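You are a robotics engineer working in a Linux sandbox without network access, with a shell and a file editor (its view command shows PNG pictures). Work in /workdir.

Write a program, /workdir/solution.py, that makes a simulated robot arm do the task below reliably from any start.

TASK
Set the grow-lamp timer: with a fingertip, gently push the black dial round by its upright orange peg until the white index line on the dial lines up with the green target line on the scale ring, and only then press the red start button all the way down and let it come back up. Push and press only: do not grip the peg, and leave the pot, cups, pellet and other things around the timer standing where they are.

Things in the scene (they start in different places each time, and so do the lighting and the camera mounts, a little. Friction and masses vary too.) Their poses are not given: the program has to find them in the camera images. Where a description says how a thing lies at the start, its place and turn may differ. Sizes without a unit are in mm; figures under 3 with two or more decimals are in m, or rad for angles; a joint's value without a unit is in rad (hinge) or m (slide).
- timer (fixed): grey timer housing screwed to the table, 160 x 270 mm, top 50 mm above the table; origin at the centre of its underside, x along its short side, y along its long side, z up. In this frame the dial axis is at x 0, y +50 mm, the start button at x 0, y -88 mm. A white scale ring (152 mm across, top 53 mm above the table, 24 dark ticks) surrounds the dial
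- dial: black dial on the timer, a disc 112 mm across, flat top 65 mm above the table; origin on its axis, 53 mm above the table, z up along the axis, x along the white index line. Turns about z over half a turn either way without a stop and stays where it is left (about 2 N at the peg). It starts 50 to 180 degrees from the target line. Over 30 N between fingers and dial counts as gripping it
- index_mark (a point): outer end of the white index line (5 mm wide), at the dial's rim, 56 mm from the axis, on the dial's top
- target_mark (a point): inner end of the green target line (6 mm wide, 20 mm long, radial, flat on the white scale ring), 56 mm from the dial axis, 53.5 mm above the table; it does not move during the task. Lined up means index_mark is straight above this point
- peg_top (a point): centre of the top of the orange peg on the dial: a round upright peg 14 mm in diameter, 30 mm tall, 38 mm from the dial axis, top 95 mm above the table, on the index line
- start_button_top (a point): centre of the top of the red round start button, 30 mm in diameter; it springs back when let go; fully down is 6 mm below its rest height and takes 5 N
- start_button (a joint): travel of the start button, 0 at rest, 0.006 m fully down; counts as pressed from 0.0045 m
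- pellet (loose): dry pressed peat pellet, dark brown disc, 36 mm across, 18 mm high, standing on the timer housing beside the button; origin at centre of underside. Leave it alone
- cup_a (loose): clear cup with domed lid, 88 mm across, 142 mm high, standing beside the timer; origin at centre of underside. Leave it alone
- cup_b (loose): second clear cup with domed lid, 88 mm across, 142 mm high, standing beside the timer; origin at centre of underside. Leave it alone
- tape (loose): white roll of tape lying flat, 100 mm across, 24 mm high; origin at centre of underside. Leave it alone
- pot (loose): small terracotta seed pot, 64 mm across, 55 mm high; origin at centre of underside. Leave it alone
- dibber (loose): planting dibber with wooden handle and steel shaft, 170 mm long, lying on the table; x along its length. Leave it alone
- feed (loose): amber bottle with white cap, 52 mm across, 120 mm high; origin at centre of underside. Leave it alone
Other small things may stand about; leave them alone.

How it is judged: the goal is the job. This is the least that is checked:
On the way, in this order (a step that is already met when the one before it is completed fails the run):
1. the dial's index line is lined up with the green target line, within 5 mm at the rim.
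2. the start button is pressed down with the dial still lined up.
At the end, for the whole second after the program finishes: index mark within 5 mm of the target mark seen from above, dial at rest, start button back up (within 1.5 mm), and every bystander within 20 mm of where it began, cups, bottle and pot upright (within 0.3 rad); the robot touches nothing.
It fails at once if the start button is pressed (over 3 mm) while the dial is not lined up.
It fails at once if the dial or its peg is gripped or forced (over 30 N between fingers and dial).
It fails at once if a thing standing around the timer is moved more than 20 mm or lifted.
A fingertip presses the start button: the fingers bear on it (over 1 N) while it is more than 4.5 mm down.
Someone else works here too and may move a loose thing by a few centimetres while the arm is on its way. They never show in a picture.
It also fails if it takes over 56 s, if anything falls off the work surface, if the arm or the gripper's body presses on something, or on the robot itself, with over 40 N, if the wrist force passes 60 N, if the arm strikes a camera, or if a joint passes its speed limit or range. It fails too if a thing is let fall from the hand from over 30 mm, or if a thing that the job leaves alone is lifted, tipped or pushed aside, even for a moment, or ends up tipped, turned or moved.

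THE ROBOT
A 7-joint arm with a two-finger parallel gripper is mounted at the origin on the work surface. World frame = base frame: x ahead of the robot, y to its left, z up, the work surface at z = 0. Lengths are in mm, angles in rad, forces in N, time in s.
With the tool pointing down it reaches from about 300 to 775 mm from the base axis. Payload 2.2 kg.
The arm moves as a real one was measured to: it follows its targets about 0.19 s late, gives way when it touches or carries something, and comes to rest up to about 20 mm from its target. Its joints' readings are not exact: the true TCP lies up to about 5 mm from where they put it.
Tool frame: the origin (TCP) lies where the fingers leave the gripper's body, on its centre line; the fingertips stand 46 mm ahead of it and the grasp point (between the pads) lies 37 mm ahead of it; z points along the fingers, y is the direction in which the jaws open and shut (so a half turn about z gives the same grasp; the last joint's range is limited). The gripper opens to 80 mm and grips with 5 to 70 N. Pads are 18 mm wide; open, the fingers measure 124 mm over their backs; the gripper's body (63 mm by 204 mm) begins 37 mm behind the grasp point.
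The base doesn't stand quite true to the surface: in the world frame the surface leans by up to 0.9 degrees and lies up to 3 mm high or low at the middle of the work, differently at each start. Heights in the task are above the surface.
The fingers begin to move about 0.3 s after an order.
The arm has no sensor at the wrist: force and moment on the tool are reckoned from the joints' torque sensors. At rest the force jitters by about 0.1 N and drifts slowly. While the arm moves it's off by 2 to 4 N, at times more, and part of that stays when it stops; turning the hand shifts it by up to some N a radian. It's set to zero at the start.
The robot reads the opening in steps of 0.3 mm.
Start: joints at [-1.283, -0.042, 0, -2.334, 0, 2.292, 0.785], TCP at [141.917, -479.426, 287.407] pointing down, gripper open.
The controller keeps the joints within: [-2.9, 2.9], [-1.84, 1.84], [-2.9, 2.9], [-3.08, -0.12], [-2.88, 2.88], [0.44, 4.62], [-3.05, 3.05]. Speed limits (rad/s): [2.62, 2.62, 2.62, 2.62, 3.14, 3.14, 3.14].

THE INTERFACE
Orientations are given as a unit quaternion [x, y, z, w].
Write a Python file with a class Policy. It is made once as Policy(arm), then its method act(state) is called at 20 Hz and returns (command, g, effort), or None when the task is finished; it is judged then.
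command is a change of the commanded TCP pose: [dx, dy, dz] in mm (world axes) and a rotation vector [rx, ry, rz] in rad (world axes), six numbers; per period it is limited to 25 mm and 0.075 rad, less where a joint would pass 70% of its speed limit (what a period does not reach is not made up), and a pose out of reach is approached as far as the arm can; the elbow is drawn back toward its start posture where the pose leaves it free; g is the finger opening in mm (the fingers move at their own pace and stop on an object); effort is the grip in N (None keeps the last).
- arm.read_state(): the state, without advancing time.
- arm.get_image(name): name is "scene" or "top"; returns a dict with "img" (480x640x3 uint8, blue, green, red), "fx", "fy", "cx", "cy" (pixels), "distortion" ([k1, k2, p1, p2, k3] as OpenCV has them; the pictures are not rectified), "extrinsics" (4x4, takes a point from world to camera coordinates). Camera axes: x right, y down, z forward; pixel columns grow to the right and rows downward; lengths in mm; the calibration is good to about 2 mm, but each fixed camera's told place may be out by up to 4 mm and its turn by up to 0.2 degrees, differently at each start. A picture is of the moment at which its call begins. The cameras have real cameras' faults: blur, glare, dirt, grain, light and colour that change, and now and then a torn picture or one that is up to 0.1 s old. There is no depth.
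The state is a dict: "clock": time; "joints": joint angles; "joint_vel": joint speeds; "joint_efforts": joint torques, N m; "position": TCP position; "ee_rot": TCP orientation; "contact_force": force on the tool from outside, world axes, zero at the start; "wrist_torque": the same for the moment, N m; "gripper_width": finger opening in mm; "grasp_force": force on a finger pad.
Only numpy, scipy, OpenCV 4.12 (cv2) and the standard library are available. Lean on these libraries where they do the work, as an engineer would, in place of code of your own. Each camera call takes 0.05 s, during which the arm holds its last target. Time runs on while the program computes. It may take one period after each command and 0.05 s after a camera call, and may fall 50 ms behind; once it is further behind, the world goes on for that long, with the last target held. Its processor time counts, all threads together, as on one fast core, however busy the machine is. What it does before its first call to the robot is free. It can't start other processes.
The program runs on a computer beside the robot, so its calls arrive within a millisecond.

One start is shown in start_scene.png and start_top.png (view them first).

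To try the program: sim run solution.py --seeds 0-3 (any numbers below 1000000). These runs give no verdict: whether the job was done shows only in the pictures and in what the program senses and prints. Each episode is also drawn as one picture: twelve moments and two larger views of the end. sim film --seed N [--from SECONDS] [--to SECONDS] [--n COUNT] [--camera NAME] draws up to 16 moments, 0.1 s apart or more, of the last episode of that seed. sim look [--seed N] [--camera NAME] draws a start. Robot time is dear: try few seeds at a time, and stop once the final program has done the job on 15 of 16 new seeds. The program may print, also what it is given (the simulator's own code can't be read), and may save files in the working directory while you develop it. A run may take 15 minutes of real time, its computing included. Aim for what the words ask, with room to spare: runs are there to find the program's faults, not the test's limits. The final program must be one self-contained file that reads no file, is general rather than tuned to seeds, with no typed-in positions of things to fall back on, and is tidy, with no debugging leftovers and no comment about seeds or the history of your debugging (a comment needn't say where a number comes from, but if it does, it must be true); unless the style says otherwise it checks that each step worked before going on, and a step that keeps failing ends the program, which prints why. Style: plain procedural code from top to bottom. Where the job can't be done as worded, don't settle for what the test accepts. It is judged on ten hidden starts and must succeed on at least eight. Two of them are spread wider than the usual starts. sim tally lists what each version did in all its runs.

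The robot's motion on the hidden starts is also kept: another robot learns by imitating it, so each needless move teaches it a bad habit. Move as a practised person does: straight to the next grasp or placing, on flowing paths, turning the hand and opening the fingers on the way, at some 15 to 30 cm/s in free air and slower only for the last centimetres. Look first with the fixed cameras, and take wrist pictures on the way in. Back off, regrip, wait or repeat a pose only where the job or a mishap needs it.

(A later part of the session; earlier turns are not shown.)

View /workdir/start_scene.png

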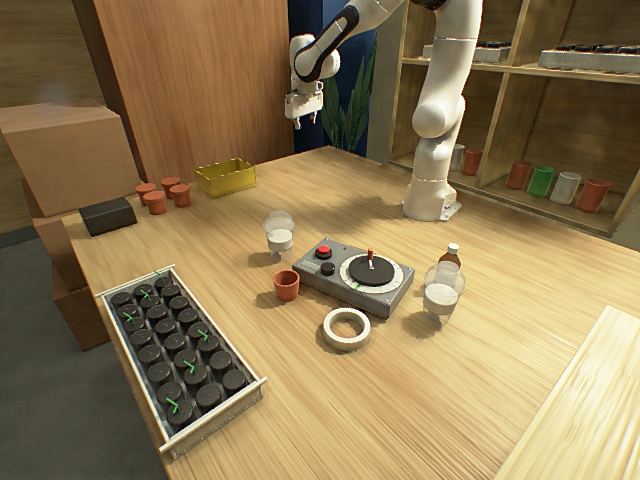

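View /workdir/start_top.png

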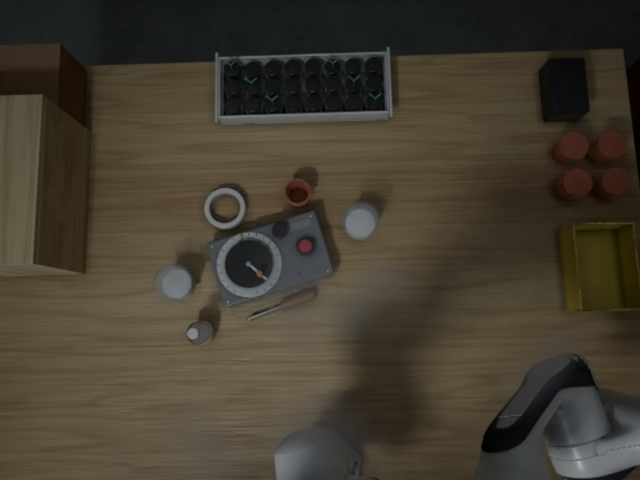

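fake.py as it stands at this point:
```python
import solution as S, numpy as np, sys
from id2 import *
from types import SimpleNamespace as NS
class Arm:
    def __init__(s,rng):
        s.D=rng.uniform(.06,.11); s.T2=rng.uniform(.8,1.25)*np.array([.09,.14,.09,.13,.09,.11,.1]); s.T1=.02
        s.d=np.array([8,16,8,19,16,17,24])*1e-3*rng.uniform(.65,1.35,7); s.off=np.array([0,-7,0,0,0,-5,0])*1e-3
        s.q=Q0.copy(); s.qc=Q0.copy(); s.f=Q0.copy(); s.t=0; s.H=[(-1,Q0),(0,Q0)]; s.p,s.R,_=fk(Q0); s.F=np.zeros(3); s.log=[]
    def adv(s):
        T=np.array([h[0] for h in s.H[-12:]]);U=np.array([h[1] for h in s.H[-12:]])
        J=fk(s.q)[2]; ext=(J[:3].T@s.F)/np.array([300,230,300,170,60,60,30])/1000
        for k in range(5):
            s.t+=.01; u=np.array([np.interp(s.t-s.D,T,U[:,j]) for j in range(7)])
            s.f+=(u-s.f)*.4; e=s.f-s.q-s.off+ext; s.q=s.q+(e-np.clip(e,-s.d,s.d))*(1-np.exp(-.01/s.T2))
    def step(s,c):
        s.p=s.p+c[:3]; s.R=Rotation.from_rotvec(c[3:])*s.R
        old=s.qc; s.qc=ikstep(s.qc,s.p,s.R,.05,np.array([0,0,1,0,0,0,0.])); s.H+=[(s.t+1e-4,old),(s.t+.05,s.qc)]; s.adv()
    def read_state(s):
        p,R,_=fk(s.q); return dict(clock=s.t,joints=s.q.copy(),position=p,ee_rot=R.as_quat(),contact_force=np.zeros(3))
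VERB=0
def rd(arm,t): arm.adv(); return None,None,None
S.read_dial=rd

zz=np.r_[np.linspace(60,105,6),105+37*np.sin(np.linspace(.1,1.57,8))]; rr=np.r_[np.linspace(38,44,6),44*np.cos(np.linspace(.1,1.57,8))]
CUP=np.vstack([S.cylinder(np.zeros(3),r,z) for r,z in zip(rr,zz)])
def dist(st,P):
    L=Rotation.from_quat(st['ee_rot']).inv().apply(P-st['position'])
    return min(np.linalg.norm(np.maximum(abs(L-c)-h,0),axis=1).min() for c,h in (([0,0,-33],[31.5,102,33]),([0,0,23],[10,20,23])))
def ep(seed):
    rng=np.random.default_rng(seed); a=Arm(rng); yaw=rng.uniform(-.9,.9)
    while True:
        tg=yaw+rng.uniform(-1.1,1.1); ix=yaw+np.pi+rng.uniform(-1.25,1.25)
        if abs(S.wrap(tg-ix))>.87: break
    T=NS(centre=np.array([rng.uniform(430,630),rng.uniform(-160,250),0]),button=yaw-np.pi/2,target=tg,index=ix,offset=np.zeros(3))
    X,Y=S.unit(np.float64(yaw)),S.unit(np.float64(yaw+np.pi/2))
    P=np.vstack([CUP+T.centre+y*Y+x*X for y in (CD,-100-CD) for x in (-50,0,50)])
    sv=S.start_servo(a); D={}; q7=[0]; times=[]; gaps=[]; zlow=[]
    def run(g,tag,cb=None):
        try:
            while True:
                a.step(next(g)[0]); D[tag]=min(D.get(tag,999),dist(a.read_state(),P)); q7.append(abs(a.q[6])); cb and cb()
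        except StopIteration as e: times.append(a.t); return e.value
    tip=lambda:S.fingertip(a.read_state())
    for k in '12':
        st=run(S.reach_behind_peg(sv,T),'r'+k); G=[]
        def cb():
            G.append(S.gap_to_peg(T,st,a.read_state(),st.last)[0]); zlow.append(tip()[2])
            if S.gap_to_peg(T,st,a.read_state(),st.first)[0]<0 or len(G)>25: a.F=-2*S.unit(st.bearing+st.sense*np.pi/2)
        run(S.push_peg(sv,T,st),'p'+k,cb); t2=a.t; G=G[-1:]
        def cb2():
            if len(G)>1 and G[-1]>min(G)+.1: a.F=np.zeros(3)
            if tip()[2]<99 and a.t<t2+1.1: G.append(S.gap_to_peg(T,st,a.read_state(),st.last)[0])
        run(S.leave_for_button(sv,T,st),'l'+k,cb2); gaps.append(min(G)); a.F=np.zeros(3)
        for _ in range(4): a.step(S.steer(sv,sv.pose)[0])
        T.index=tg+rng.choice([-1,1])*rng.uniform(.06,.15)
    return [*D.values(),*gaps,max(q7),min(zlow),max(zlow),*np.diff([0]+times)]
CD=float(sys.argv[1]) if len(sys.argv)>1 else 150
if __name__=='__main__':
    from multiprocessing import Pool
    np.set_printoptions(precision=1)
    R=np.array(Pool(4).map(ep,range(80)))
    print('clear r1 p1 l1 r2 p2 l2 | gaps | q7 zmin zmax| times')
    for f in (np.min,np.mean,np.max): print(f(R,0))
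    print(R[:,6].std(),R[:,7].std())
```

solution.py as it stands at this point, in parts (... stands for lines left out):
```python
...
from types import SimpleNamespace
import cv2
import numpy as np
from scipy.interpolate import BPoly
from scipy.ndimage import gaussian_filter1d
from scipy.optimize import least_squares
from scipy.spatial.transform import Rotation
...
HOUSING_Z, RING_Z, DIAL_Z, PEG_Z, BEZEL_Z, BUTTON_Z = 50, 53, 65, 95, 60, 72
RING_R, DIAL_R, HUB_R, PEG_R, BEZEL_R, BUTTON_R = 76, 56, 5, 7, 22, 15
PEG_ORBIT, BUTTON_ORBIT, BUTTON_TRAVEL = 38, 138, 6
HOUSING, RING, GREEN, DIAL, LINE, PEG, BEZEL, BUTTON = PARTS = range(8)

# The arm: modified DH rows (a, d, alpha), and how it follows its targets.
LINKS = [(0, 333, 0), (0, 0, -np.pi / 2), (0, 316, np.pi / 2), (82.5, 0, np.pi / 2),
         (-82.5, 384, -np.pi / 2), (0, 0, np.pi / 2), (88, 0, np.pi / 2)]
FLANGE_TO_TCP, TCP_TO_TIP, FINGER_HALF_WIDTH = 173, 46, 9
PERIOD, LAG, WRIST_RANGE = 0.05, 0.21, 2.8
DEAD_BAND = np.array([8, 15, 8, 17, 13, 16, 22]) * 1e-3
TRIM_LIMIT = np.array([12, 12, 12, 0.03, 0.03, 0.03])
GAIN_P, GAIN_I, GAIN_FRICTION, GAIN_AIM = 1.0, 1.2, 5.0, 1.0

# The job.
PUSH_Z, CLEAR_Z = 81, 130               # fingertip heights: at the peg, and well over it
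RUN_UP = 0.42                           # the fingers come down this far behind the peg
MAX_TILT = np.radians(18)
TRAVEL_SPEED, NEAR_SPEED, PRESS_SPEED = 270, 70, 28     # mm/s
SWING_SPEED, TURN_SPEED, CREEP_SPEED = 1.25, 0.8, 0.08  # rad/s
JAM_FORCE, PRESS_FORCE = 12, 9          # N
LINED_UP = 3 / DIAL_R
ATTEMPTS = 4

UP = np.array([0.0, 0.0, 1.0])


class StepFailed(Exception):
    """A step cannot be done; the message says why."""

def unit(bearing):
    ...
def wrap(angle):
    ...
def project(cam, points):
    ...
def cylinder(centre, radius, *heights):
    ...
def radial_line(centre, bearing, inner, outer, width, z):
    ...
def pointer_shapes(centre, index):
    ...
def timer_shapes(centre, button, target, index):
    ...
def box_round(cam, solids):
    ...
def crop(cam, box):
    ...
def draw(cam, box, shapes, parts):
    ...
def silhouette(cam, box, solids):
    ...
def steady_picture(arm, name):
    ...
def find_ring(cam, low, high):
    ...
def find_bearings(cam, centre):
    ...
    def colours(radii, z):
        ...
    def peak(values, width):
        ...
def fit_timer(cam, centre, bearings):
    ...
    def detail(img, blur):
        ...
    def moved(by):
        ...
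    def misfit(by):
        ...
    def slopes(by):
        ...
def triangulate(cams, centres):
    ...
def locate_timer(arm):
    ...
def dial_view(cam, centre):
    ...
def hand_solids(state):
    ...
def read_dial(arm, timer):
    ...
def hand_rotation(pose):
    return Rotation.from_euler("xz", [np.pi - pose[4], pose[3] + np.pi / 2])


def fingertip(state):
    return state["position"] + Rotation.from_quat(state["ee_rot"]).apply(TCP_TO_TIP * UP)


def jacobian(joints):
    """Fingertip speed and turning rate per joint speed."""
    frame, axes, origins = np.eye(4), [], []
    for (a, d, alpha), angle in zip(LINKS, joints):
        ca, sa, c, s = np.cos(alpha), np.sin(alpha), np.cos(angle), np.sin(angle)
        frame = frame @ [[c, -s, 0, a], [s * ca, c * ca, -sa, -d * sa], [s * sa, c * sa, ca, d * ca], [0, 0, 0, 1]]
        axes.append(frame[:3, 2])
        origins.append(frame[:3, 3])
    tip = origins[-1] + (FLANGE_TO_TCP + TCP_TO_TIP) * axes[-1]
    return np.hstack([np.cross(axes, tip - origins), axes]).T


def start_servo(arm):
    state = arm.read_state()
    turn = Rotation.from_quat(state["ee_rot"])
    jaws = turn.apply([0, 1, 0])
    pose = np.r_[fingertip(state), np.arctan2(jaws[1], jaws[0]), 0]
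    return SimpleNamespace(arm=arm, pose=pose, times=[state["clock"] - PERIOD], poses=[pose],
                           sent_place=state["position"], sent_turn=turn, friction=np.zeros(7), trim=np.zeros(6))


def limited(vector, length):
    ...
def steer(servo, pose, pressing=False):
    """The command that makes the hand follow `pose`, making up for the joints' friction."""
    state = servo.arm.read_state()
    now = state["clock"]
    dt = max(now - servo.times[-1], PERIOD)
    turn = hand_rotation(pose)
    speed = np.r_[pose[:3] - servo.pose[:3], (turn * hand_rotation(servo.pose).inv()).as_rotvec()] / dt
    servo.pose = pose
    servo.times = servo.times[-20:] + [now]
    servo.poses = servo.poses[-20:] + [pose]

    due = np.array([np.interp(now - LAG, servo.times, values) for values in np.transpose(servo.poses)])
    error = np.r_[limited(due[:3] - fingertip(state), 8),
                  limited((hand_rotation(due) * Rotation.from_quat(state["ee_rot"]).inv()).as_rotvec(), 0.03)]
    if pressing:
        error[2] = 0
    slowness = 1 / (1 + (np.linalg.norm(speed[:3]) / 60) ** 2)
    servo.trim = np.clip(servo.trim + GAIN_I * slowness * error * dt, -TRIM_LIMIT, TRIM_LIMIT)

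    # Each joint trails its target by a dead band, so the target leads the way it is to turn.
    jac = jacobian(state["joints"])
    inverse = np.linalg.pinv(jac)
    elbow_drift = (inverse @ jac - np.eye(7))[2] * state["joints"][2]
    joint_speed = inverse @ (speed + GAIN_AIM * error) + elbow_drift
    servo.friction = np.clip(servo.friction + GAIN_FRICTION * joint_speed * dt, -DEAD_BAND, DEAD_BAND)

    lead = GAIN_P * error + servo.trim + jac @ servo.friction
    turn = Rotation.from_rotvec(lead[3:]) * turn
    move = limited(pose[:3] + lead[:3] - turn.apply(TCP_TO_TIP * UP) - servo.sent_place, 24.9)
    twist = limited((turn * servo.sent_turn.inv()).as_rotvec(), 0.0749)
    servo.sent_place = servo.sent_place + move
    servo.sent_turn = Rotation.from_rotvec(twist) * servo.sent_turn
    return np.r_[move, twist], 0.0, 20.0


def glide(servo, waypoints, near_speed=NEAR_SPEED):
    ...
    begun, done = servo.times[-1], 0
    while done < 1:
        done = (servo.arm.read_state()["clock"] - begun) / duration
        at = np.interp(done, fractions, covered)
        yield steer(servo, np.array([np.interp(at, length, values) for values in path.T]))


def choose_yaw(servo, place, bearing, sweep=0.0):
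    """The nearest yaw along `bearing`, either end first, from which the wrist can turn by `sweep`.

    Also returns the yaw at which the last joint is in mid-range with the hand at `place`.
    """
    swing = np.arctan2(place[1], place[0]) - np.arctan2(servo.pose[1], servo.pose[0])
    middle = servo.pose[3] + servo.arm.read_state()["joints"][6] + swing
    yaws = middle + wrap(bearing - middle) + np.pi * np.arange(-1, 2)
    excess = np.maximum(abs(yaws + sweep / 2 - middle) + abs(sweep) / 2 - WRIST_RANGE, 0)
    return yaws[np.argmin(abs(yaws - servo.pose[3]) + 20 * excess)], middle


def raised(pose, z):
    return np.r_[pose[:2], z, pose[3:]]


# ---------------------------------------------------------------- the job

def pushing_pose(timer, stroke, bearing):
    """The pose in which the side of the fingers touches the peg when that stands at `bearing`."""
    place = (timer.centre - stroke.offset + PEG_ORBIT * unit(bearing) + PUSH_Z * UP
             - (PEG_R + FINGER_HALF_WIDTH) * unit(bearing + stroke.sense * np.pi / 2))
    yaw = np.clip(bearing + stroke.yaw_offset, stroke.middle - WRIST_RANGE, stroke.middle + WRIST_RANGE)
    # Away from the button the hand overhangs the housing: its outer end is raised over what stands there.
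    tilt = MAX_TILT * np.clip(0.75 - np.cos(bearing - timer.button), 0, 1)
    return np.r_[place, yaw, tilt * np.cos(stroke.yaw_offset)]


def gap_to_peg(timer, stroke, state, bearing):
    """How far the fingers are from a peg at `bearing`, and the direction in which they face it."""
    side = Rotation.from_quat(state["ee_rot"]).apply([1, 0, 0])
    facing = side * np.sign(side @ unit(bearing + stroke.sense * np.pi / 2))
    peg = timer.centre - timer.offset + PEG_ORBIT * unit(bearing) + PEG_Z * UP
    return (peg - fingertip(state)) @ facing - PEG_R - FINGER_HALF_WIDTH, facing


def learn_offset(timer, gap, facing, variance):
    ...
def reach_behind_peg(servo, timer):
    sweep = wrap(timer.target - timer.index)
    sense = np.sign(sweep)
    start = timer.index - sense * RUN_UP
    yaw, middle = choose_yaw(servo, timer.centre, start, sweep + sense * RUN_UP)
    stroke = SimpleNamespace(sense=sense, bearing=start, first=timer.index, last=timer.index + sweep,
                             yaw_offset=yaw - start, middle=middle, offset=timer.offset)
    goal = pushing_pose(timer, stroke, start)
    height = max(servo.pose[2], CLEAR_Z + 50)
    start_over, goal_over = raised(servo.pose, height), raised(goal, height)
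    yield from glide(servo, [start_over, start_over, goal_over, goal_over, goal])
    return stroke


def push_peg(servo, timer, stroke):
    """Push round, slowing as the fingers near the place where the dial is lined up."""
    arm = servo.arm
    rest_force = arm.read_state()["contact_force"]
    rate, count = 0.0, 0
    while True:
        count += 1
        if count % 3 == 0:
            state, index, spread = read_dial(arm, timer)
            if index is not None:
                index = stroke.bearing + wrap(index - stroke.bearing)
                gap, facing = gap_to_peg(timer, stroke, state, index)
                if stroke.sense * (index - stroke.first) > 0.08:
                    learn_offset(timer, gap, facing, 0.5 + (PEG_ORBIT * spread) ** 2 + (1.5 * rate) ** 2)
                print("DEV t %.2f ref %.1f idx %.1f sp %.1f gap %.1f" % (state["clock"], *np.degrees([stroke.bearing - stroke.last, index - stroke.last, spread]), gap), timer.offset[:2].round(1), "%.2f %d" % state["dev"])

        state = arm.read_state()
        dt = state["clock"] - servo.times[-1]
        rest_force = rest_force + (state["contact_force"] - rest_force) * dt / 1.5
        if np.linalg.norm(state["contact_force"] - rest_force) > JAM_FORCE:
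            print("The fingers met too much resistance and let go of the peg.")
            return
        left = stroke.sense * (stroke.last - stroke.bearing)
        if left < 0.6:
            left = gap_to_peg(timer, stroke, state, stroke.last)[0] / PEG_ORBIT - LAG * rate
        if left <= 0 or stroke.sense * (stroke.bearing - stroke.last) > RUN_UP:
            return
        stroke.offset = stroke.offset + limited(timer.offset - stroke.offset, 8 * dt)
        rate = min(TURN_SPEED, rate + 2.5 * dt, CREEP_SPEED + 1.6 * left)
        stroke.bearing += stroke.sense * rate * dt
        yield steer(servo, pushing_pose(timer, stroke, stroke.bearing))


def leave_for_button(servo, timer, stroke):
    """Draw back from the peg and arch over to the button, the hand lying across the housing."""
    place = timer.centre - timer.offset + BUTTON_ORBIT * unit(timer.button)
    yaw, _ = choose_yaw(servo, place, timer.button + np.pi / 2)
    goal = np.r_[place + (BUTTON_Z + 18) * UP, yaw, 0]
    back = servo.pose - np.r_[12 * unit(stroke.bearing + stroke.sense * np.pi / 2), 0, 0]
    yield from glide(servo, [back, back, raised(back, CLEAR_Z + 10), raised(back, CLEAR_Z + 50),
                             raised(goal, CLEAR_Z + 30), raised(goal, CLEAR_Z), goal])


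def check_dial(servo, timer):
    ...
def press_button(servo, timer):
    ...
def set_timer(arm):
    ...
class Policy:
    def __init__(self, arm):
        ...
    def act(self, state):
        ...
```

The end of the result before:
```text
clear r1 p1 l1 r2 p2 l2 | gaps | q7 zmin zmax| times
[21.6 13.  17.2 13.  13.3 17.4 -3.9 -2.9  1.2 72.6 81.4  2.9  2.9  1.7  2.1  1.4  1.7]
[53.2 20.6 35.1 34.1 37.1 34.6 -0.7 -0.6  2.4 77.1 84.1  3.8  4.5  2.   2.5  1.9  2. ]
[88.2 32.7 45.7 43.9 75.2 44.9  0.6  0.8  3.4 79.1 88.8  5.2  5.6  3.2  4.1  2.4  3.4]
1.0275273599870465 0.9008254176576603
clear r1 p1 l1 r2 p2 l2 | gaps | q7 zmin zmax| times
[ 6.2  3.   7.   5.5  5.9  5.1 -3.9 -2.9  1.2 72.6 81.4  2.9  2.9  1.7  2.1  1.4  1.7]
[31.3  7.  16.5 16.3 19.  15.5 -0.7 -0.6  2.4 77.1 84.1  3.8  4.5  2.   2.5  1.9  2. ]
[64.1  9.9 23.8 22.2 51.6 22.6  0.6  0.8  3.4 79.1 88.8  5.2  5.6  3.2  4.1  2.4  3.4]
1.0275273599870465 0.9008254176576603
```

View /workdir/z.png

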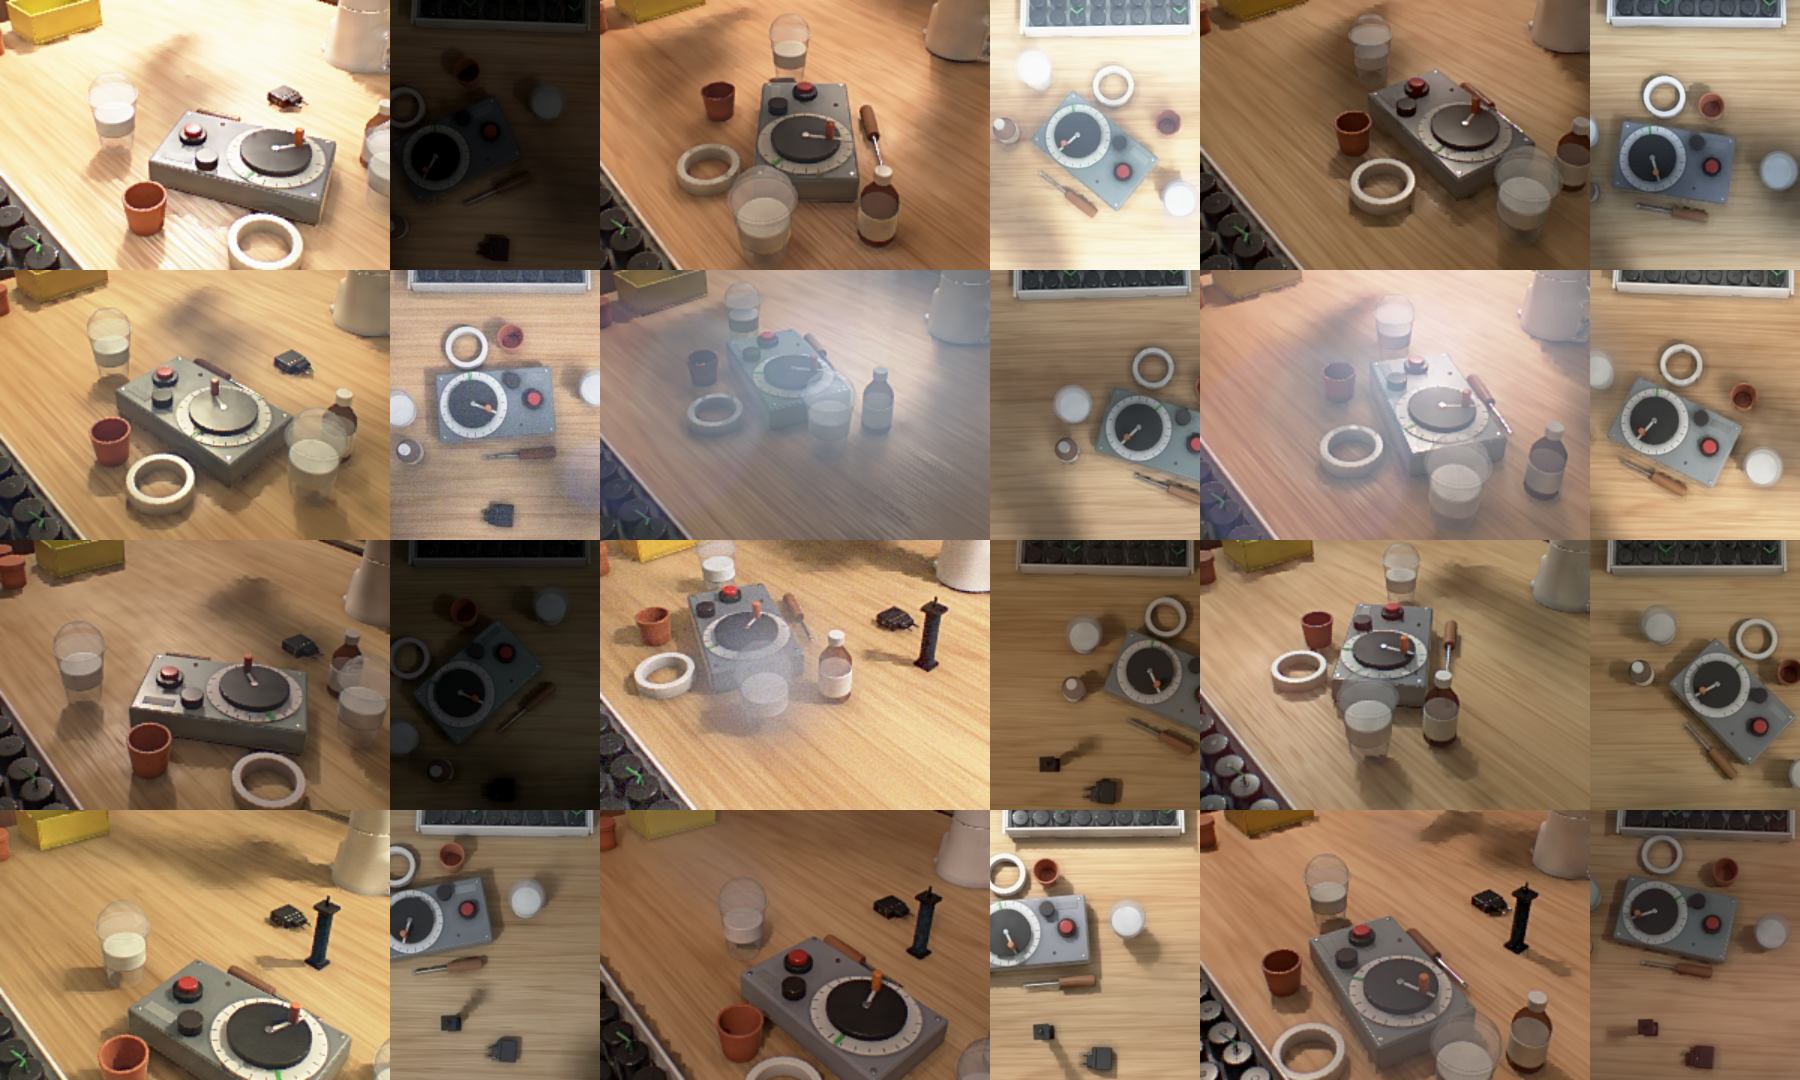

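```bash
cd /workdir; python3 - <<'E'
s=open('solution.py').read()
def rep(a,b):
    global s
    assert s.count(a)==1,a
    s=s.replace(a,b)
a=s.index("def jacobian"); b=s.index("def start_servo")
s=s[:a]+'''def kinematics(joints):
    """The fingertips' place, the hand's turn, and their Jacobian."""
    frame, axes, origins = np.eye(4), [], []
    for (a, d, alpha), angle in zip(LINKS, joints - HAND_MOUNT):
        ca, sa, c, s = np.cos(alpha), np.sin(alpha), np.cos(angle), np.sin(angle)
        frame = frame @ [[c, -s, 0, a], [s * ca, c * ca, -sa, -d * sa], [s * sa, c * sa, ca, d * ca], [0, 0, 0, 1]]
        axes.append(frame[:3, 2])
        origins.append(frame[:3, 3])
    tip = origins[-1] + (FLANGE_TO_TCP + TCP_TO_TIP) * axes[-1]
    return tip, Rotation.from_matrix(frame[:3, :3]), np.hstack([np.cross(axes, tip - origins), axes]).T


def wrist_angles(servo, poses):
    """The last joint's angle at each of `poses`, passed through in turn with the elbow upright."""
    joints = servo.arm.read_state()["joints"] * [1, 1, 0, 1, 1, 1, 1]
    free, angles = [0, 1, 3, 4, 5, 6], []
    for before, after in zip([servo.pose, *poses], poses):
        for pose in np.linspace(before, after, 7)[[1, 2, 3, 4, 5, 6, 6]]:
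            tip, turn, jac = kinematics(joints)
            error = np.r_[pose[:3] - tip, (hand_rotation(pose) * turn.inv()).as_rotvec()]
            joints[free] += np.linalg.solve(jac[:, free], error)
        angles.append(joints[6])
    return np.array(angles)


'''+s[b:]
rep('jac = jacobian(state["joints"])','jac = kinematics(state["joints"])[2]')
rep("FLANGE_TO_TCP, TCP_TO_TIP, F","HAND_MOUNT = np.array([0, 0, 0, 0, 0, 0, np.pi / 4])\nFLANGE_TO_TCP, TCP_TO_TIP, F")
a=s.index("def choose_yaw"); b=s.index("def raised")
s=s[:a]+'''def choose_end(servo, poses):
    """Pick which end of the hand leads through `poses`: the least turning within the wrist's range.

    Returns the multiple of pi to add to their yaw, and the least and greatest yaw that may then be used.
    """
    halves = np.pi * (np.round((servo.pose[3] - poses[0][3]) / np.pi) + np.arange(-2, 3))
    wrist = wrist_angles(servo, [turned(pose, halves[2]) for pose in poses]) - (halves - halves[2])[:, None]
    excess = np.maximum(abs(wrist) - WRIST_RANGE, 0).max(axis=1)
    best = np.argmin(abs(poses[0][3] + halves - servo.pose[3]) + 20 * excess)
    centred = np.array(poses)[:, 3] + halves[best] + wrist[best]
    return halves[best], centred[np.argmax(wrist[best])] - WRIST_RANGE, centred[np.argmin(wrist[best])] + WRIST_RANGE


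def turned(pose, half_turns):
    """The same stance with the hand turned about its fingers by a multiple of pi."""
    return np.r_[pose[:3], pose[3] + half_turns, pose[4] * np.cos(half_turns)]


'''+s[b:]
a=s.index("    place = (timer.centre - stroke.offset"); b=s.index("def gap_to_peg")
s=s[:a]+'''    along = np.clip(bearing + stroke.half_turns, *stroke.yaw_range) - stroke.half_turns
    peg = timer.centre - stroke.offset + PEG_ORBIT * unit(bearing) + PUSH_Z * UP
    place = peg - (PEG_R + FINGER_HALF_WIDTH) * unit(along + stroke.sense * np.pi / 2)
    # Away from the button the hand overhangs the housing: its outer end is raised over what stands there.
    tilt = MAX_TILT * np.clip(0.75 - np.cos(along - timer.button), 0, 1)
    return turned(np.r_[place, along, tilt], stroke.half_turns)


'''+s[b:]
a=s.index("    yaw, middle = choose_yaw"); b=s.index("    goal = pushing_pose")
s=s[:a]+'''    stroke = SimpleNamespace(sense=sense, bearing=start, first=timer.index, last=timer.index + sweep,
                             offset=timer.offset, half_turns=0.0, yaw_range=(-np.inf, np.inf))
    ends = [pushing_pose(timer, stroke, bearing) for bearing in (stroke.first, stroke.last)]
    stroke.half_turns, *stroke.yaw_range = choose_end(servo, ends)
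'''+s[b:]
rep('''    yaw, _ = choose_yaw(servo, place, timer.button + np.pi / 2)
    goal = np.r_[place + (BUTTON_Z + 18) * UP, yaw, 0]
''','''    goal = np.r_[place + (BUTTON_Z + 18) * UP, timer.button + np.pi / 2, 0]
    goal = turned(goal, choose_end(servo, [goal])[0])
''')
open('solution.py','w').write(s)
s=open('fake.py').read()
s=s.replace("q7.append(abs(a.q[6]))","q7.append(abs(a.qc[6])); Q7[tag]=max(Q7.get(tag,0),q7[-1])").replace("D={};","D={}; Q7={}; mis=[];")
s=s.replace("; G=[]\n","; G=[]; mis.append(max(abs(np.clip(b+st.half_turns,*st.yaw_range)-b-st.half_turns) for b in (st.first,st.last)))\n")
s=s.replace("    return [*D.v","    if max(q7)>2.95 or min(gaps)<-2.5 or mis[0]>.2: print(seed,np.round(list(Q7.values()),2),np.round(mis,2),np.round(gaps,1))\n    return [*D.v").replace("range(80)","range(160)")
open('fake.py','w').write(s)
E
OMP_NUM_THREADS=1 python3 fake.py 150
```

```text
21 [2.1 2.1 1.3 1.3 1.  1.4] [0. 0.] [-3.7 -0. ]
26 [0.8 2.2 2.6 2.7 0.5 0.3] [0.5 0. ] [-1.6  0.1]
27 [0.8 1.9 2.  2.5 2.5 2. ] [0. 0.] [-3.8 -2.1]
53 [0.9 2.3 2.4 2.7 2.7 2.4] [0. 0.] [-2.6 -1.1]
54 [1.7 1.8 1.9 1.8 2.1 2.1] [0. 0.] [-2.  -2.7]
57 [0.8 2.5 2.5 0.4 0.6 0.6] [0. 0.] [-0.1 -2.5]
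81 [0.8 1.9 1.9 1.  0.9 0.4] [0.4 0. ] [-0.  -0.1]
84 [2.5 2.5 1.6 1.6 0.8 1.6] [0. 0.] [-5.6 -0.6]
85 [3.  2.9 0.6 1.  0.9 0.7] [0. 0.] [-0.3 -0.5]
86 [3.  3.  0.8 0.8 0.3 0.8] [0.1 0. ] [-1.8  0.3]
122 [1.9 1.8 1.7 1.8 1.1 1.8] [0. 0.] [-3.8 -0.2]
123 [1.2 1.2 1.3 2.  1.9 1.4] [0. 0.] [-1.1 -2.6]
124 [0.8 2.5 2.6 2.2 0.3 0.8] [0.2 0. ] [-1.1 -1. ]
125 [3.1 3.  0.7 0.8 0.8 0.6] [0. 0.] [-2.4 -2.1]
126 [0.8 1.9 3.2 3.  0.5 0.5] [0. 0.] [ 0.4 -1.3]
12 [2.2 2.1 1.7 1.7 0.6 1.8] [0. 0.] [-1.6 -2.9]
18 [3.  3.  0.8 0.5 0.8 0.8] [0. 0.] [-1.3 -2.1]
41 [1.9 1.9 1.2 1.2 1.7 1.8] [0.8 0. ] [ 0.3 -3.7]
47 [3.  2.9 0.1 0.5 0.5 0.1] [0. 0.] [-0.6 -0.2]
49 [3.2 3.2 6.4 6.3 0.5 0.6] [0.6 0. ] [-1.5 -0.8]
90 [3.  3.  1.2 0.9 1.1 1.1] [0. 0.] [0.2 0.4]
92 [0.9 2.3 2.3 0.6 0.9 0.9] [0. 0.] [-5.2 -3.2]
95 [3.  2.9 0.6 0.6 0.4 0.7] [0. 0.] [-0.  -0.1]
98 [3.  3.  1.1 1.  0.6 1. ] [0.2 0. ] [-0.8  0.4]
132 [2.8 2.7 0.7 2.  2.  1.4] [1.3 0. ] [ 0.2 -1. ]
135 [3.1 3.  1.2 1.7 1.7 1. ] [0.4 0. ] [ 0.4 -0.2]
138 [0.9 2.2 2.3 2.8 2.7 2.2] [0. 0.] [-3.6  0.3]
139 [0.8 2.6 2.7 2.1 0.2 1. ] [0.5 0. ] [ 0.1 -0.5]
1 [3.1 3.1 6.6 6.5 0.8 0.4] [0.3 0. ] [-0.1  0. ]
6 [3.1 3.  1.4 1.  1.4 1.4] [0. 0.] [-2.9 -0.1]
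7 [0.8 2.4 2.5 2.1 0.2 1.1] [0.2 0. ] [-0.1  0.2]
70 [3.  2.9 0.9 0.9 0.5 0.9] [0. 0.] [-0.8 -0.3]
71 [3.  3.  2.9 0.7 0.7 0.2] [1.9 0. ] [-38.6  -0.3]
73 [0.8 2.6 2.7 1.9 0.3 1.2] [0.3 0. ] [-0.2 -2.4]
76 [0.8 2.5 2.6 2.2 0.2 0.9] [0.4 0. ] [ 0.1 -0.3]
110 [ 0.8  2.1  7.9 38.9 38.9 38.9] [ 0.  24.8] [0.4 0.3]
115 [0.8 2.5 2.6 2.  0.4 1.1] [0.2 0. ] [-0.7 -0.9]
116 [0.8 2.5 2.6 2.4 0.2 0.6] [0.4 0. ] [-1.2 -0.1]
119 [1.5 1.4 1.6 1.6 1.1 1.6] [0. 0.] [-4.4  0.2]
150 [3.  2.9 0.3 0.4 0.2 0.4] [0. 0.] [-0.1 -0.1]
153 [11.8 11.7 11.7  6.8  2.8  2.4] [5.1 0. ] [-14.1  -1. ]
156 [0.8 2.  3.6 3.4 1.5 0.8] [0. 0.] [ 0.4 -1. ]
157 [0.8 2.5 2.6 2.1 0.4 1. ] [0.3 0. ] [-1.4 -0.6]
159 [3.  3.  0.9 0.8 0.4 0.8] [0.3 0. ] [-0.6 -0.8]
32 [3.  2.9 0.5 0.6 0.5 0.6] [0. 0.] [-0.7 -0.6]
38 [2.9 2.9 1.  0.9 0.6 0.8] [0.2 0. ] [-3.2 -0.4]
60 [0.8 2.2 2.6 2.6 0.3 0.4] [0. 0.] [-5.5 -0.9]
67 [0.8 2.3 2.4 1.9 2.5 2.6] [0. 0.] [-3.2 -2.8]
143 [3.  2.9 0.8 0.6 0.8 0.8] [0. 0.] [-0.6  0.1]
145 [2.6 2.5 1.4 1.5 0.8 1.5] [0. 0.] [-2.9 -0.4]
146 [ 0.8  1.5  5.2 68.7 68.6 68.6] [ 0.  68.6] [-0.1  0.2]
148 [1.3 1.3 1.3 1.2 1.5 1.5] [0. 0.] [-2.5 -2.7]
clear r1 p1 l1 r2 p2 l2 | gaps | q7 zmin zmax| times
[ 15.5  10.4   6.3   0.9  14.   17.4 -38.6  -3.7   1.2  72.6  81.    2.9   1.7   1.7   2.1   1.5   1.7]
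[51.1 20.9 35.3 35.1 37.6 34.5 -1.1 -0.6  3.2 77.2 84.   3.8  4.4  2.1  3.1  1.8  2. ]
[91.7 34.8 49.3 45.1 83.  46.   0.6  0.8 68.7 79.2 91.4  9.1  6.   6.6 61.9  2.4  6.4]
3.3631356788295395 0.8440513537681875
```

```bash
cd /workdir; python3 - <<'E'
s=open('solution.py').read()
def rep(a,b):
    global s
    assert s.count(a)==1,a
    s=s.replace(a,b)
a=s.index("def wrist_angles"); b=s.index("def start_servo")
s=s[:a]+s[b:]
rep('''def kinematics(joints):
    """The fingertips' place, the hand's turn, and their Jacobian."""''','''def jacobian(joints):
    """Fingertip speed and turning rate per joint speed."""''')
rep("joints - HAND_MOUNT","joints")
rep("HAND_MOUNT = np.array([0, 0, 0, 0, 0, 0, np.pi / 4])\n","")
rep("return tip, Rotation.from_matrix(frame[:3, :3]), np","return np")
rep('kinematics(state["joints"])[2]','jacobian(state["joints"])')
rep("def choose_end",'''def wrist_angle(pose):
    """Roughly where the last joint stands at `pose`; a sideways tilt winds it further."""
    yaw = pose[3] - np.arctan2(pose[1], pose[0])
    return -np.pi / 4 - yaw + TILT_WINDING * pose[4] * np.sin(yaw)


def choose_end''')
rep("wrist = wrist_angles(servo, [turned(pose, halves[2]) for pose in poses]) - (halves - halves[2])[:, None]","wrist = np.array([[wrist_angle(turned(pose, half)) for pose in poses] for half in halves])")
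rep("PERIOD, LAG, WRIST_RANGE = 0.05, 0.21, 2.8","PERIOD, LAG = 0.05, 0.21\nWRIST_RANGE, TILT_WINDING = 2.8, 0.0")
open('solution.py','w').write(s)
s=open('fake.py').read()
s=s.replace("cb and cb()","cb and cb(); tag[0]=='p' and W.append([sv.pose[4]*np.sin(sv.pose[3]-np.arctan2(sv.pose[1],sv.pose[0])),a.qc[6]-S.wrist_angle(sv.pose),a.qc[6],T.centre[0]])").replace("VERB=0","W=[]")
open('fake.py','w').write(s)
E
OMP_NUM_THREADS=1 python3 -c "
import fake,numpy as np
for s in range(40): fake.ep(s)
W=np.array(fake.W)
for lo,hi in ((430,490),(490,560),(560,630)):
  w=W[(W[:,3]>lo)&(W[:,3]<hi)&(abs(W[:,2])>2)]; p=np.polyfit(w[:,0],w[:,1],1); r=(w[:,1]-np.polyval(p,w[:,0]))*np.sign(w[:,2]); print(p,r.std(),r.max(),r.min())
"
```

```text
6 [3.1  3.02 1.4  1.04 1.4  1.39] [0. 0.] [-2.9 -0.1]
12 [2.21 2.15 1.7  1.69 0.6  1.75] [0. 0.] [-1.6 -2.9]
18 [2.99 2.92 0.83 0.51 0.82 0.82] [0.02 0.  ] [-1.3 -2.1]
21 [2.15 2.09 1.33 1.33 1.03 1.41] [0. 0.] [-3.7 -0. ]
26 [3.15 3.15 0.54 0.47 0.32 0.36] [0.02 0.  ] [-1.9 -2.4]
27 [0.8  1.92 1.97 2.55 2.5  1.96] [0. 0.] [-3.8 -2.1]
38 [3.2  3.19 0.96 0.89 0.61 0.83] [0. 0.] [-3.1 -0.5]
[-0.476 -0.142] 0.24714500071453885 0.34402248283155124 -0.5041878438829245
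[-1.078 -0.035] 0.2112596081076868 0.1936456061197604 -0.4682641715449769
[-1.575  0.014] 0.14025824753980953 0.30346917250978417 -0.39423016813429046
```

```bash
cd /workdir; sed -i 's/^WRIST_RANGE, TILT_WINDING = .*/WRIST_RANGE, TILT_WINDING = 2.65, 1.1/; s/yaw + TILT_WINDING/yaw - TILT_WINDING/' solution.py
python3 - <<'E'
s=open('fake.py').read()
s=s.replace("t2=a.t; G=G[-1:]","t2=a.t; G0=G[-16:]; G=G[-1:]")
s=s.replace("gaps.append(min(G));","gaps.append(min(G)); VERB and min(G)<-2.5 and print(np.round(G0,1),'|',np.round(G,1));").replace("W=[]","W=[];VERB=1")
s=s.replace("if max(q7)>2.95 or min(gaps)<-2.5 or mis[0]>.2","if max(q7)>2.98 or mis[0]>.5")
open('fake.py','w').write(s)
E
OMP_NUM_THREADS=1 python3 fake.py 150
```

```text
[2.5 3.2 3.9 3.8 3.8 3.2 3.4 3.6 3.6 3.5 3.1 1.9 1.7 1.8 1.2 0.5] | [ 0.5 -0.2 -1.1 -2.4 -3.3 -3.4 -3.  -2.1 -2.  -1.2  0.3  1.8  3.2  4.3  5.3  6.2]
9 [3.  3.  0.8 0.7 0.3 0.6] [0. 0.] [-3.4 -0.1]
76 [3.  3.  1.1 1.  0.2 1. ] [0.3 0. ] [-2.  -0.9]
116 [0.8 2.4 2.5 2.4 0.2 0.6] [0.5 0. ] [-1.4 -0.1]
[18.5 15.5 14.7 14.3 13.9 13.7 13.6 13.3 13.2 13.2 12.7 11.9 10.9  7.2  4.7  2.6] | [ 2.6 -1.7 -3.5 -4.4 -3.9 -2.7 -2.6 -1.8 -0.9  0.2  1.8  3.5  5.2  6.8  7.7  8.5]
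[15.7 15.9 15.9 15.7 14.7 14.1 13.4 10.2  8.7  8.   6.7  6.2  5.7  3.7  2.6  1.6] | [ 1.6 -1.2 -2.3 -2.9 -2.6 -1.8 -2.5 -2.3 -1.5  0.1  2.5  4.2  5.1  6.2  7.5]
[23.9 18.5 16.3 14.8 13.8 13.7 13.7 11.8 10.5  9.1  6.4  5.2  4.1  2.3  1.6  0.7] | [ 0.7  0.6  0.5  0.5  0.8  1.  -0.6 -1.7 -2.4 -2.5 -1.8 -0.2  1.7  2.9  4.1  5.4  6.6]
[7.9 7.3 6.5 6.3 6.1 5.4 4.8 6.4 6.7 6.5 5.5 2.5 1.4 0.8 0.7 0.5] | [ 0.5  0.3 -0.  -0.4 -0.1  0.2 -1.3 -2.2 -2.7 -2.6 -1.8 -0.4  1.2  3.   4.5  5.7  6.9  8.3 10.6]
[16.2 15.5 15.2 15.1 15.  15.  15.1 15.1 15.1 12.  10.   8.5  4.5  2.8  2.1  0.4] | [ 0.4 -0.5 -1.  -1.1 -1.  -0.7 -2.7 -3.6 -3.7 -2.7 -0.7  1.6  4.   6.1  7.6  9.2]
26 [0.8 2.2 2.2 0.5 0.4 0.3] [0.5 0. ] [-1.5  0.1]
[12.4 11.2 10.8 10.   7.3  6.2  5.3  4.   3.6  3.1  1.4  1.   1.1  1.2  1.   0.8] | [ 0.8 -0.9 -2.  -3.2 -3.8 -3.5 -2.4 -3.5 -3.2 -2.3 -0.8  1.   2.9  4.1  3.9]
[11.3 10.5  9.6  8.1  7.5  6.8  5.   4.5  4.8  5.8  6.2  6.3  4.6  3.8  2.9  0.4] | [ 0.4 -0.4 -0.8 -0.8 -0.7 -0.4 -1.9 -2.6 -2.3 -1.1  0.6  2.2  3.5  4.3  4.5  3.5  1.4]
[5.2 4.7 3.8 3.5 4.4 5.2 5.3 4.7 3.2 2.7 2.4 2.1 2.  1.9 1.2 0.7] | [ 0.7 -0.6 -1.5 -1.9 -1.9 -1.7 -1.7 -2.5 -2.7 -2.1 -0.9  0.5  1.7  2.9  4.2  5.5  7. ]
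[9.2 8.7 6.8 5.9 5.1 3.6 4.4 4.7 4.2 3.8 3.6 3.6 3.7 3.7 1.5 0.1] | [ 0.1 -1.  -1.8 -2.2 -2.3 -2.5 -2.2 -0.6 -0.3  0.5  1.5  2.8  4.3  5.4  5.6  5.3  4.7]
[15.8 15.9 15.9 15.9 15.7 15.7 15.3 12.5 11.4 10.4  8.4  7.6  6.3  4.   3.3  2.1] | [ 2.1 -2.3 -4.4 -5.6 -5.6 -4.8 -3.4 -3.4 -2.9 -2.2 -1.1  0.3  1.9  2.9  3.7  4.7  5.7]
[14.9 12.3 11.2 10.2  8.1  7.3  6.5  4.9  4.4  3.9  2.9  2.5  2.1  1.3  1.   0.8] | [ 0.8  0.3  0.1  0.1  0.2  0.3  0.3 -0.9 -2.4 -2.6 -1.9 -0.1  2.4  4.7  6.6]
[20.  17.5 16.8 16.4 16.5 16.6 16.7 16.8 16.8 16.1 12.6 10.9  9.4  6.1  4.5  3.2] | [ 3.2 -0.6 -2.5 -3.8 -3.7 -2.5 -3.  -2.3 -1.2  0.2  2.   3.9  5.5  6.8  7.9  8.6]
[5.7 5.2 4.  5.8 6.6 6.4 5.5 4.4 2.1 1.5 1.4 1.6 1.6 1.4 0.7 0.4] | [ 0.4  0.2 -0.4 -1.1 -1.6 -1.9 -1.8 -1.9 -2.4 -2.6 -1.7 -0.3 -0.5  0.6  2.1  3.8  5.8]
[14.2 13.7 11.2  9.9  8.3  5.5  4.7  4.2  3.4  3.2  3.   2.4  2.2  2.   1.3  0.6] | [ 0.6 -0.6 -2.  -2.9 -3.2 -3.2 -3.1 -1.8  0.8  1.9  3.4  4.3  5.   5.2  5.2  5.   3.7]
[16.9 15.5 13.1 12.4 11.5  9.4  8.6  7.   5.9  6.3  6.9  6.2  5.4  4.2  1.   0.3] | [ 0.3  0.5  1.  -1.4 -2.6 -3.2 -2.6 -1.2  0.8  2.8  4.3  5.2  5.8  6.2  6.5  6.4]
[5.3 4.8 3.8 5.3 5.6 5.2 4.6 3.4 2.3 2.3 2.5 2.8 2.9 2.8 1.1 0.4] | [ 0.4 -0.2 -1.  -1.4 -1.4 -1.1 -0.4 -2.4 -2.8 -2.3 -0.7  1.2  3.2  4.9  5.7  5.3]
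159 [3.1 3.  0.9 0.8 0.4 0.8] [0.2 0. ] [-0.6 -0.8]
[2.7 2.6 2.4 2.3 2.3 2.2 2.2 2.1 2.  2.  1.9 1.9 1.8 1.7 0.9 0.5] | [ 0.5  0.1 -0.4 -0.9 -1.5 -2.2 -2.7 -2.9 -2.8 -1.7 -0.8  0.5  1.8  3.1  4.   4.4  4.8]
[2.5 3.  3.3 3.2 3.1 2.9 2.8 2.8 2.4 2.3 2.  1.5 1.2 1.  0.7 0.7] | [ 0.7  0.2 -0.6 -1.4 -1.6 -1.7 -1.9 -2.5 -2.5 -1.9 -0.7 -0.   0.9  1.7  1.5  1.6  2.3]
[14.2 12.8 11.3  6.5  4.1  2.3  1.6  2.1  2.5  3.2  3.2  3.2  2.8  2.4  2.   0.5] | [ 0.5 -0.1 -0.5 -0.8 -0.7 -0.9 -1.8 -2.8 -3.7 -3.9 -3.3 -1.7  0.7  2.6  4.   5.3  6.6]
[14.  13.  12.2 10.8 10.   9.2  5.8  4.3  5.1  6.2  6.7  6.7  4.6  3.3  2.3  0.6] | [ 0.6  0.1 -0.2 -0.4 -0.3 -0.1 -1.  -2.  -2.8 -2.9 -2.  -0.8  1.1  3.5  5.6  6.9  8.   9.1]
[17.3 14.7 13.7 12.4  9.6  8.6  7.8  6.3  5.6  5.   3.6  3.1  2.6  1.8  1.5  1.1] | [ 1.1  0.3  0.   0.   0.1  0.2 -0.6 -2.8 -4.8 -5.2 -4.3 -1.3  1.9  4.5  6.6]
[9.3 9.  8.3 8.1 8.  6.7 6.  5.1 3.3 3.6 3.9 3.9 3.7 3.  1.2 0.7] | [ 0.7  0.7  1.   1.2  0.4  0.3  0.3 -0.3 -1.9 -3.2 -2.9 -1.3  0.7  3.   3.8  3.9  4.5]
98 [3.  3.  1.1 1.  0.6 1. ] [0.2 0. ] [-0.8  0.4]
[6.9 6.1 5.4 4.3 4.  3.5 2.3 1.8 1.1 1.5 1.9 2.3 2.8 2.6 2.3 0.7] | [ 0.7 -0.2 -0.7 -1.6 -2.8 -3.6 -3.6 -2.9 -1.6 -1.4 -0.2  1.   2.   3.2  4.7  6.5  7.8]
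139 [0.8 2.5 2.5 2.1 0.2 1. ] [0.6 0. ] [-0.  -0.5]
clear r1 p1 l1 r2 p2 l2 | gaps | q7 zmin zmax| times
[13.8 11.5 16.7 12.7 12.9 17.4 -5.6 -3.2  1.2 72.6 81.   2.9  2.3  1.7  2.1  1.5  1.7]
[50.4 20.6 35.3 35.1 37.7 34.5 -0.8 -0.6  2.3 77.2 84.1  3.8  4.5  2.1  2.5  1.9  2. ]
[91.7 32.7 49.3 45.1 90.7 45.9  0.6  0.8  3.1 79.1 91.4  5.   5.6  3.3  4.1  2.6  2.2]
1.1454508124643181 0.82962286763321
```

```bash
cd /workdir; python3 - <<'E'
s=open('solution.py').read()
def rep(a,b):
    global s
    assert s.count(a)==1,a
    s=s.replace(a,b)
rep("""        left = stroke.sense * (stroke.last - stroke.bearing)
        if left < 0.6:
            left = gap_to_peg(timer, stroke, state, stroke.last)[0] / PEG_ORBIT - LAG * rate
        if left <= 0 or stroke.sense * (stroke.bearing - stroke.last) > RUN_UP:
            return
""","""        left = stroke.sense * (stroke.last - stroke.bearing)
        if left < 0.6:
            still_left = gap_to_peg(timer, stroke, state, stroke.last)[0] / PEG_ORBIT - LAG * rate
            if still_left <= 0 or left < -RUN_UP:
                return
            left = np.clip(left, 0, still_left)
""")
rep("""    back = servo.pose - np.r_[12 * unit(stroke.bearing + stroke.sense * np.pi / 2), 0, 0]
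""","""    away = np.r_[unit(stroke.bearing - stroke.sense * np.pi / 2), 0, 0]
    back = servo.pose + BACK * away
    yield steer(servo, servo.pose + EASE * away)
""")
rep("ATTEMPTS = 4","ATTEMPTS = 4\nBACK, EASE = 14, 3")
open('solution.py','w').write(s)
s=open('fake.py').read()
s=s.replace("VERB=1","VERB=0").replace("if max(q7)>2.98 or mis[0]>.5","if 0").replace("for k in '12'","for k in KS").replace("def ep(","KS='12'\ndef ep(").replace("D[tag]=min(D.get(tag,999),dist(a.read_state(),P))","D[tag]=min(D.get(tag,999),dist(a.read_state(),P) if KS=='12' else 0)")
open('fake.py','w').write(s)
E
cat > scan.py <<'E'
import fake,numpy as np,solution as S
from multiprocessing import Pool
fake.KS='1'
base=dict(GAIN_P=1.,GAIN_I=1.2,GAIN_FRICTION=5,GAIN_AIM=1.,BACK=14,EASE=3,CREEP_SPEED=.08)
def trial(v):
    for k,x in {**base,**v}.items(): setattr(S,k,x)
    R=np.array([fake.ep(s) for s in range(100)]); g=R[:,3]
    return v,'mean %.2f sd %.2f min %.1f max %.1f n>2 %d tpush %.1f z %.1f %.1f'%(g.mean(),g.std(),g.min(),g.max(),(abs(g)>2).sum(),R[:,8].mean(),R[:,5].min(),R[:,6].max())
V=[{},dict(EASE=0),dict(EASE=5),dict(BACK=18),dict(GAIN_FRICTION=9),dict(GAIN_FRICTION=14,GAIN_AIM=.5),dict(GAIN_AIM=2),dict(GAIN_I=.5,GAIN_FRICTION=9),dict(GAIN_P=1.4,GAIN_FRICTION=8),dict(CREEP_SPEED=.05),dict(GAIN_AIM=2.,GAIN_FRICTION=8,GAIN_I=.6),dict(GAIN_P=.6,GAIN_FRICTION=9)]
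for r in Pool(4).imap(trial,V): print(*r)
E
OMP_NUM_THREADS=1 python3 scan.py
```

```text
{} mean -0.33 sd 0.84 min -3.8 max 0.8 n>2 4 tpush 4.6 z 72.6 89.0
{'EASE': 0} mean -0.85 sd 1.10 min -5.4 max 0.4 n>2 13 tpush 4.6 z 72.6 89.0
{'EASE': 5} mean -0.09 sd 0.75 min -3.7 max 0.8 n>2 3 tpush 4.6 z 72.6 89.0
{'BACK': 18} mean -0.33 sd 0.84 min -3.8 max 0.8 n>2 4 tpush 4.6 z 72.6 89.0
{'GAIN_FRICTION': 9} mean -0.36 sd 0.84 min -3.9 max 1.0 n>2 4 tpush 4.6 z 73.4 88.3
{'GAIN_FRICTION': 14, 'GAIN_AIM': 0.5} mean -0.43 sd 0.86 min -3.9 max 0.5 n>2 6 tpush 4.7 z 74.0 88.1
{'GAIN_AIM': 2} mean -0.34 sd 0.84 min -3.7 max 0.8 n>2 4 tpush 4.6 z 72.2 88.7
{'GAIN_I': 0.5, 'GAIN_FRICTION': 9} mean -0.38 sd 0.83 min -3.4 max 0.6 n>2 5 tpush 4.8 z 73.0 88.4
{'GAIN_P': 1.4, 'GAIN_FRICTION': 8} mean -0.32 sd 0.96 min -4.9 max 1.0 n>2 7 tpush 4.6 z 73.1 87.4
{'CREEP_SPEED': 0.05} mean -0.52 sd 0.85 min -4.2 max 0.7 n>2 5 tpush 5.0 z 72.6 88.9
{'GAIN_AIM': 2.0, 'GAIN_FRICTION': 8, 'GAIN_I': 0.6} mean -0.43 sd 0.84 min -3.4 max 0.5 n>2 5 tpush 4.8 z 72.7 88.3
{'GAIN_P': 0.6, 'GAIN_FRICTION': 9} mean -0.40 sd 0.83 min -4.1 max 0.9 n>2 3 tpush 4.6 z 73.4 90.7
```

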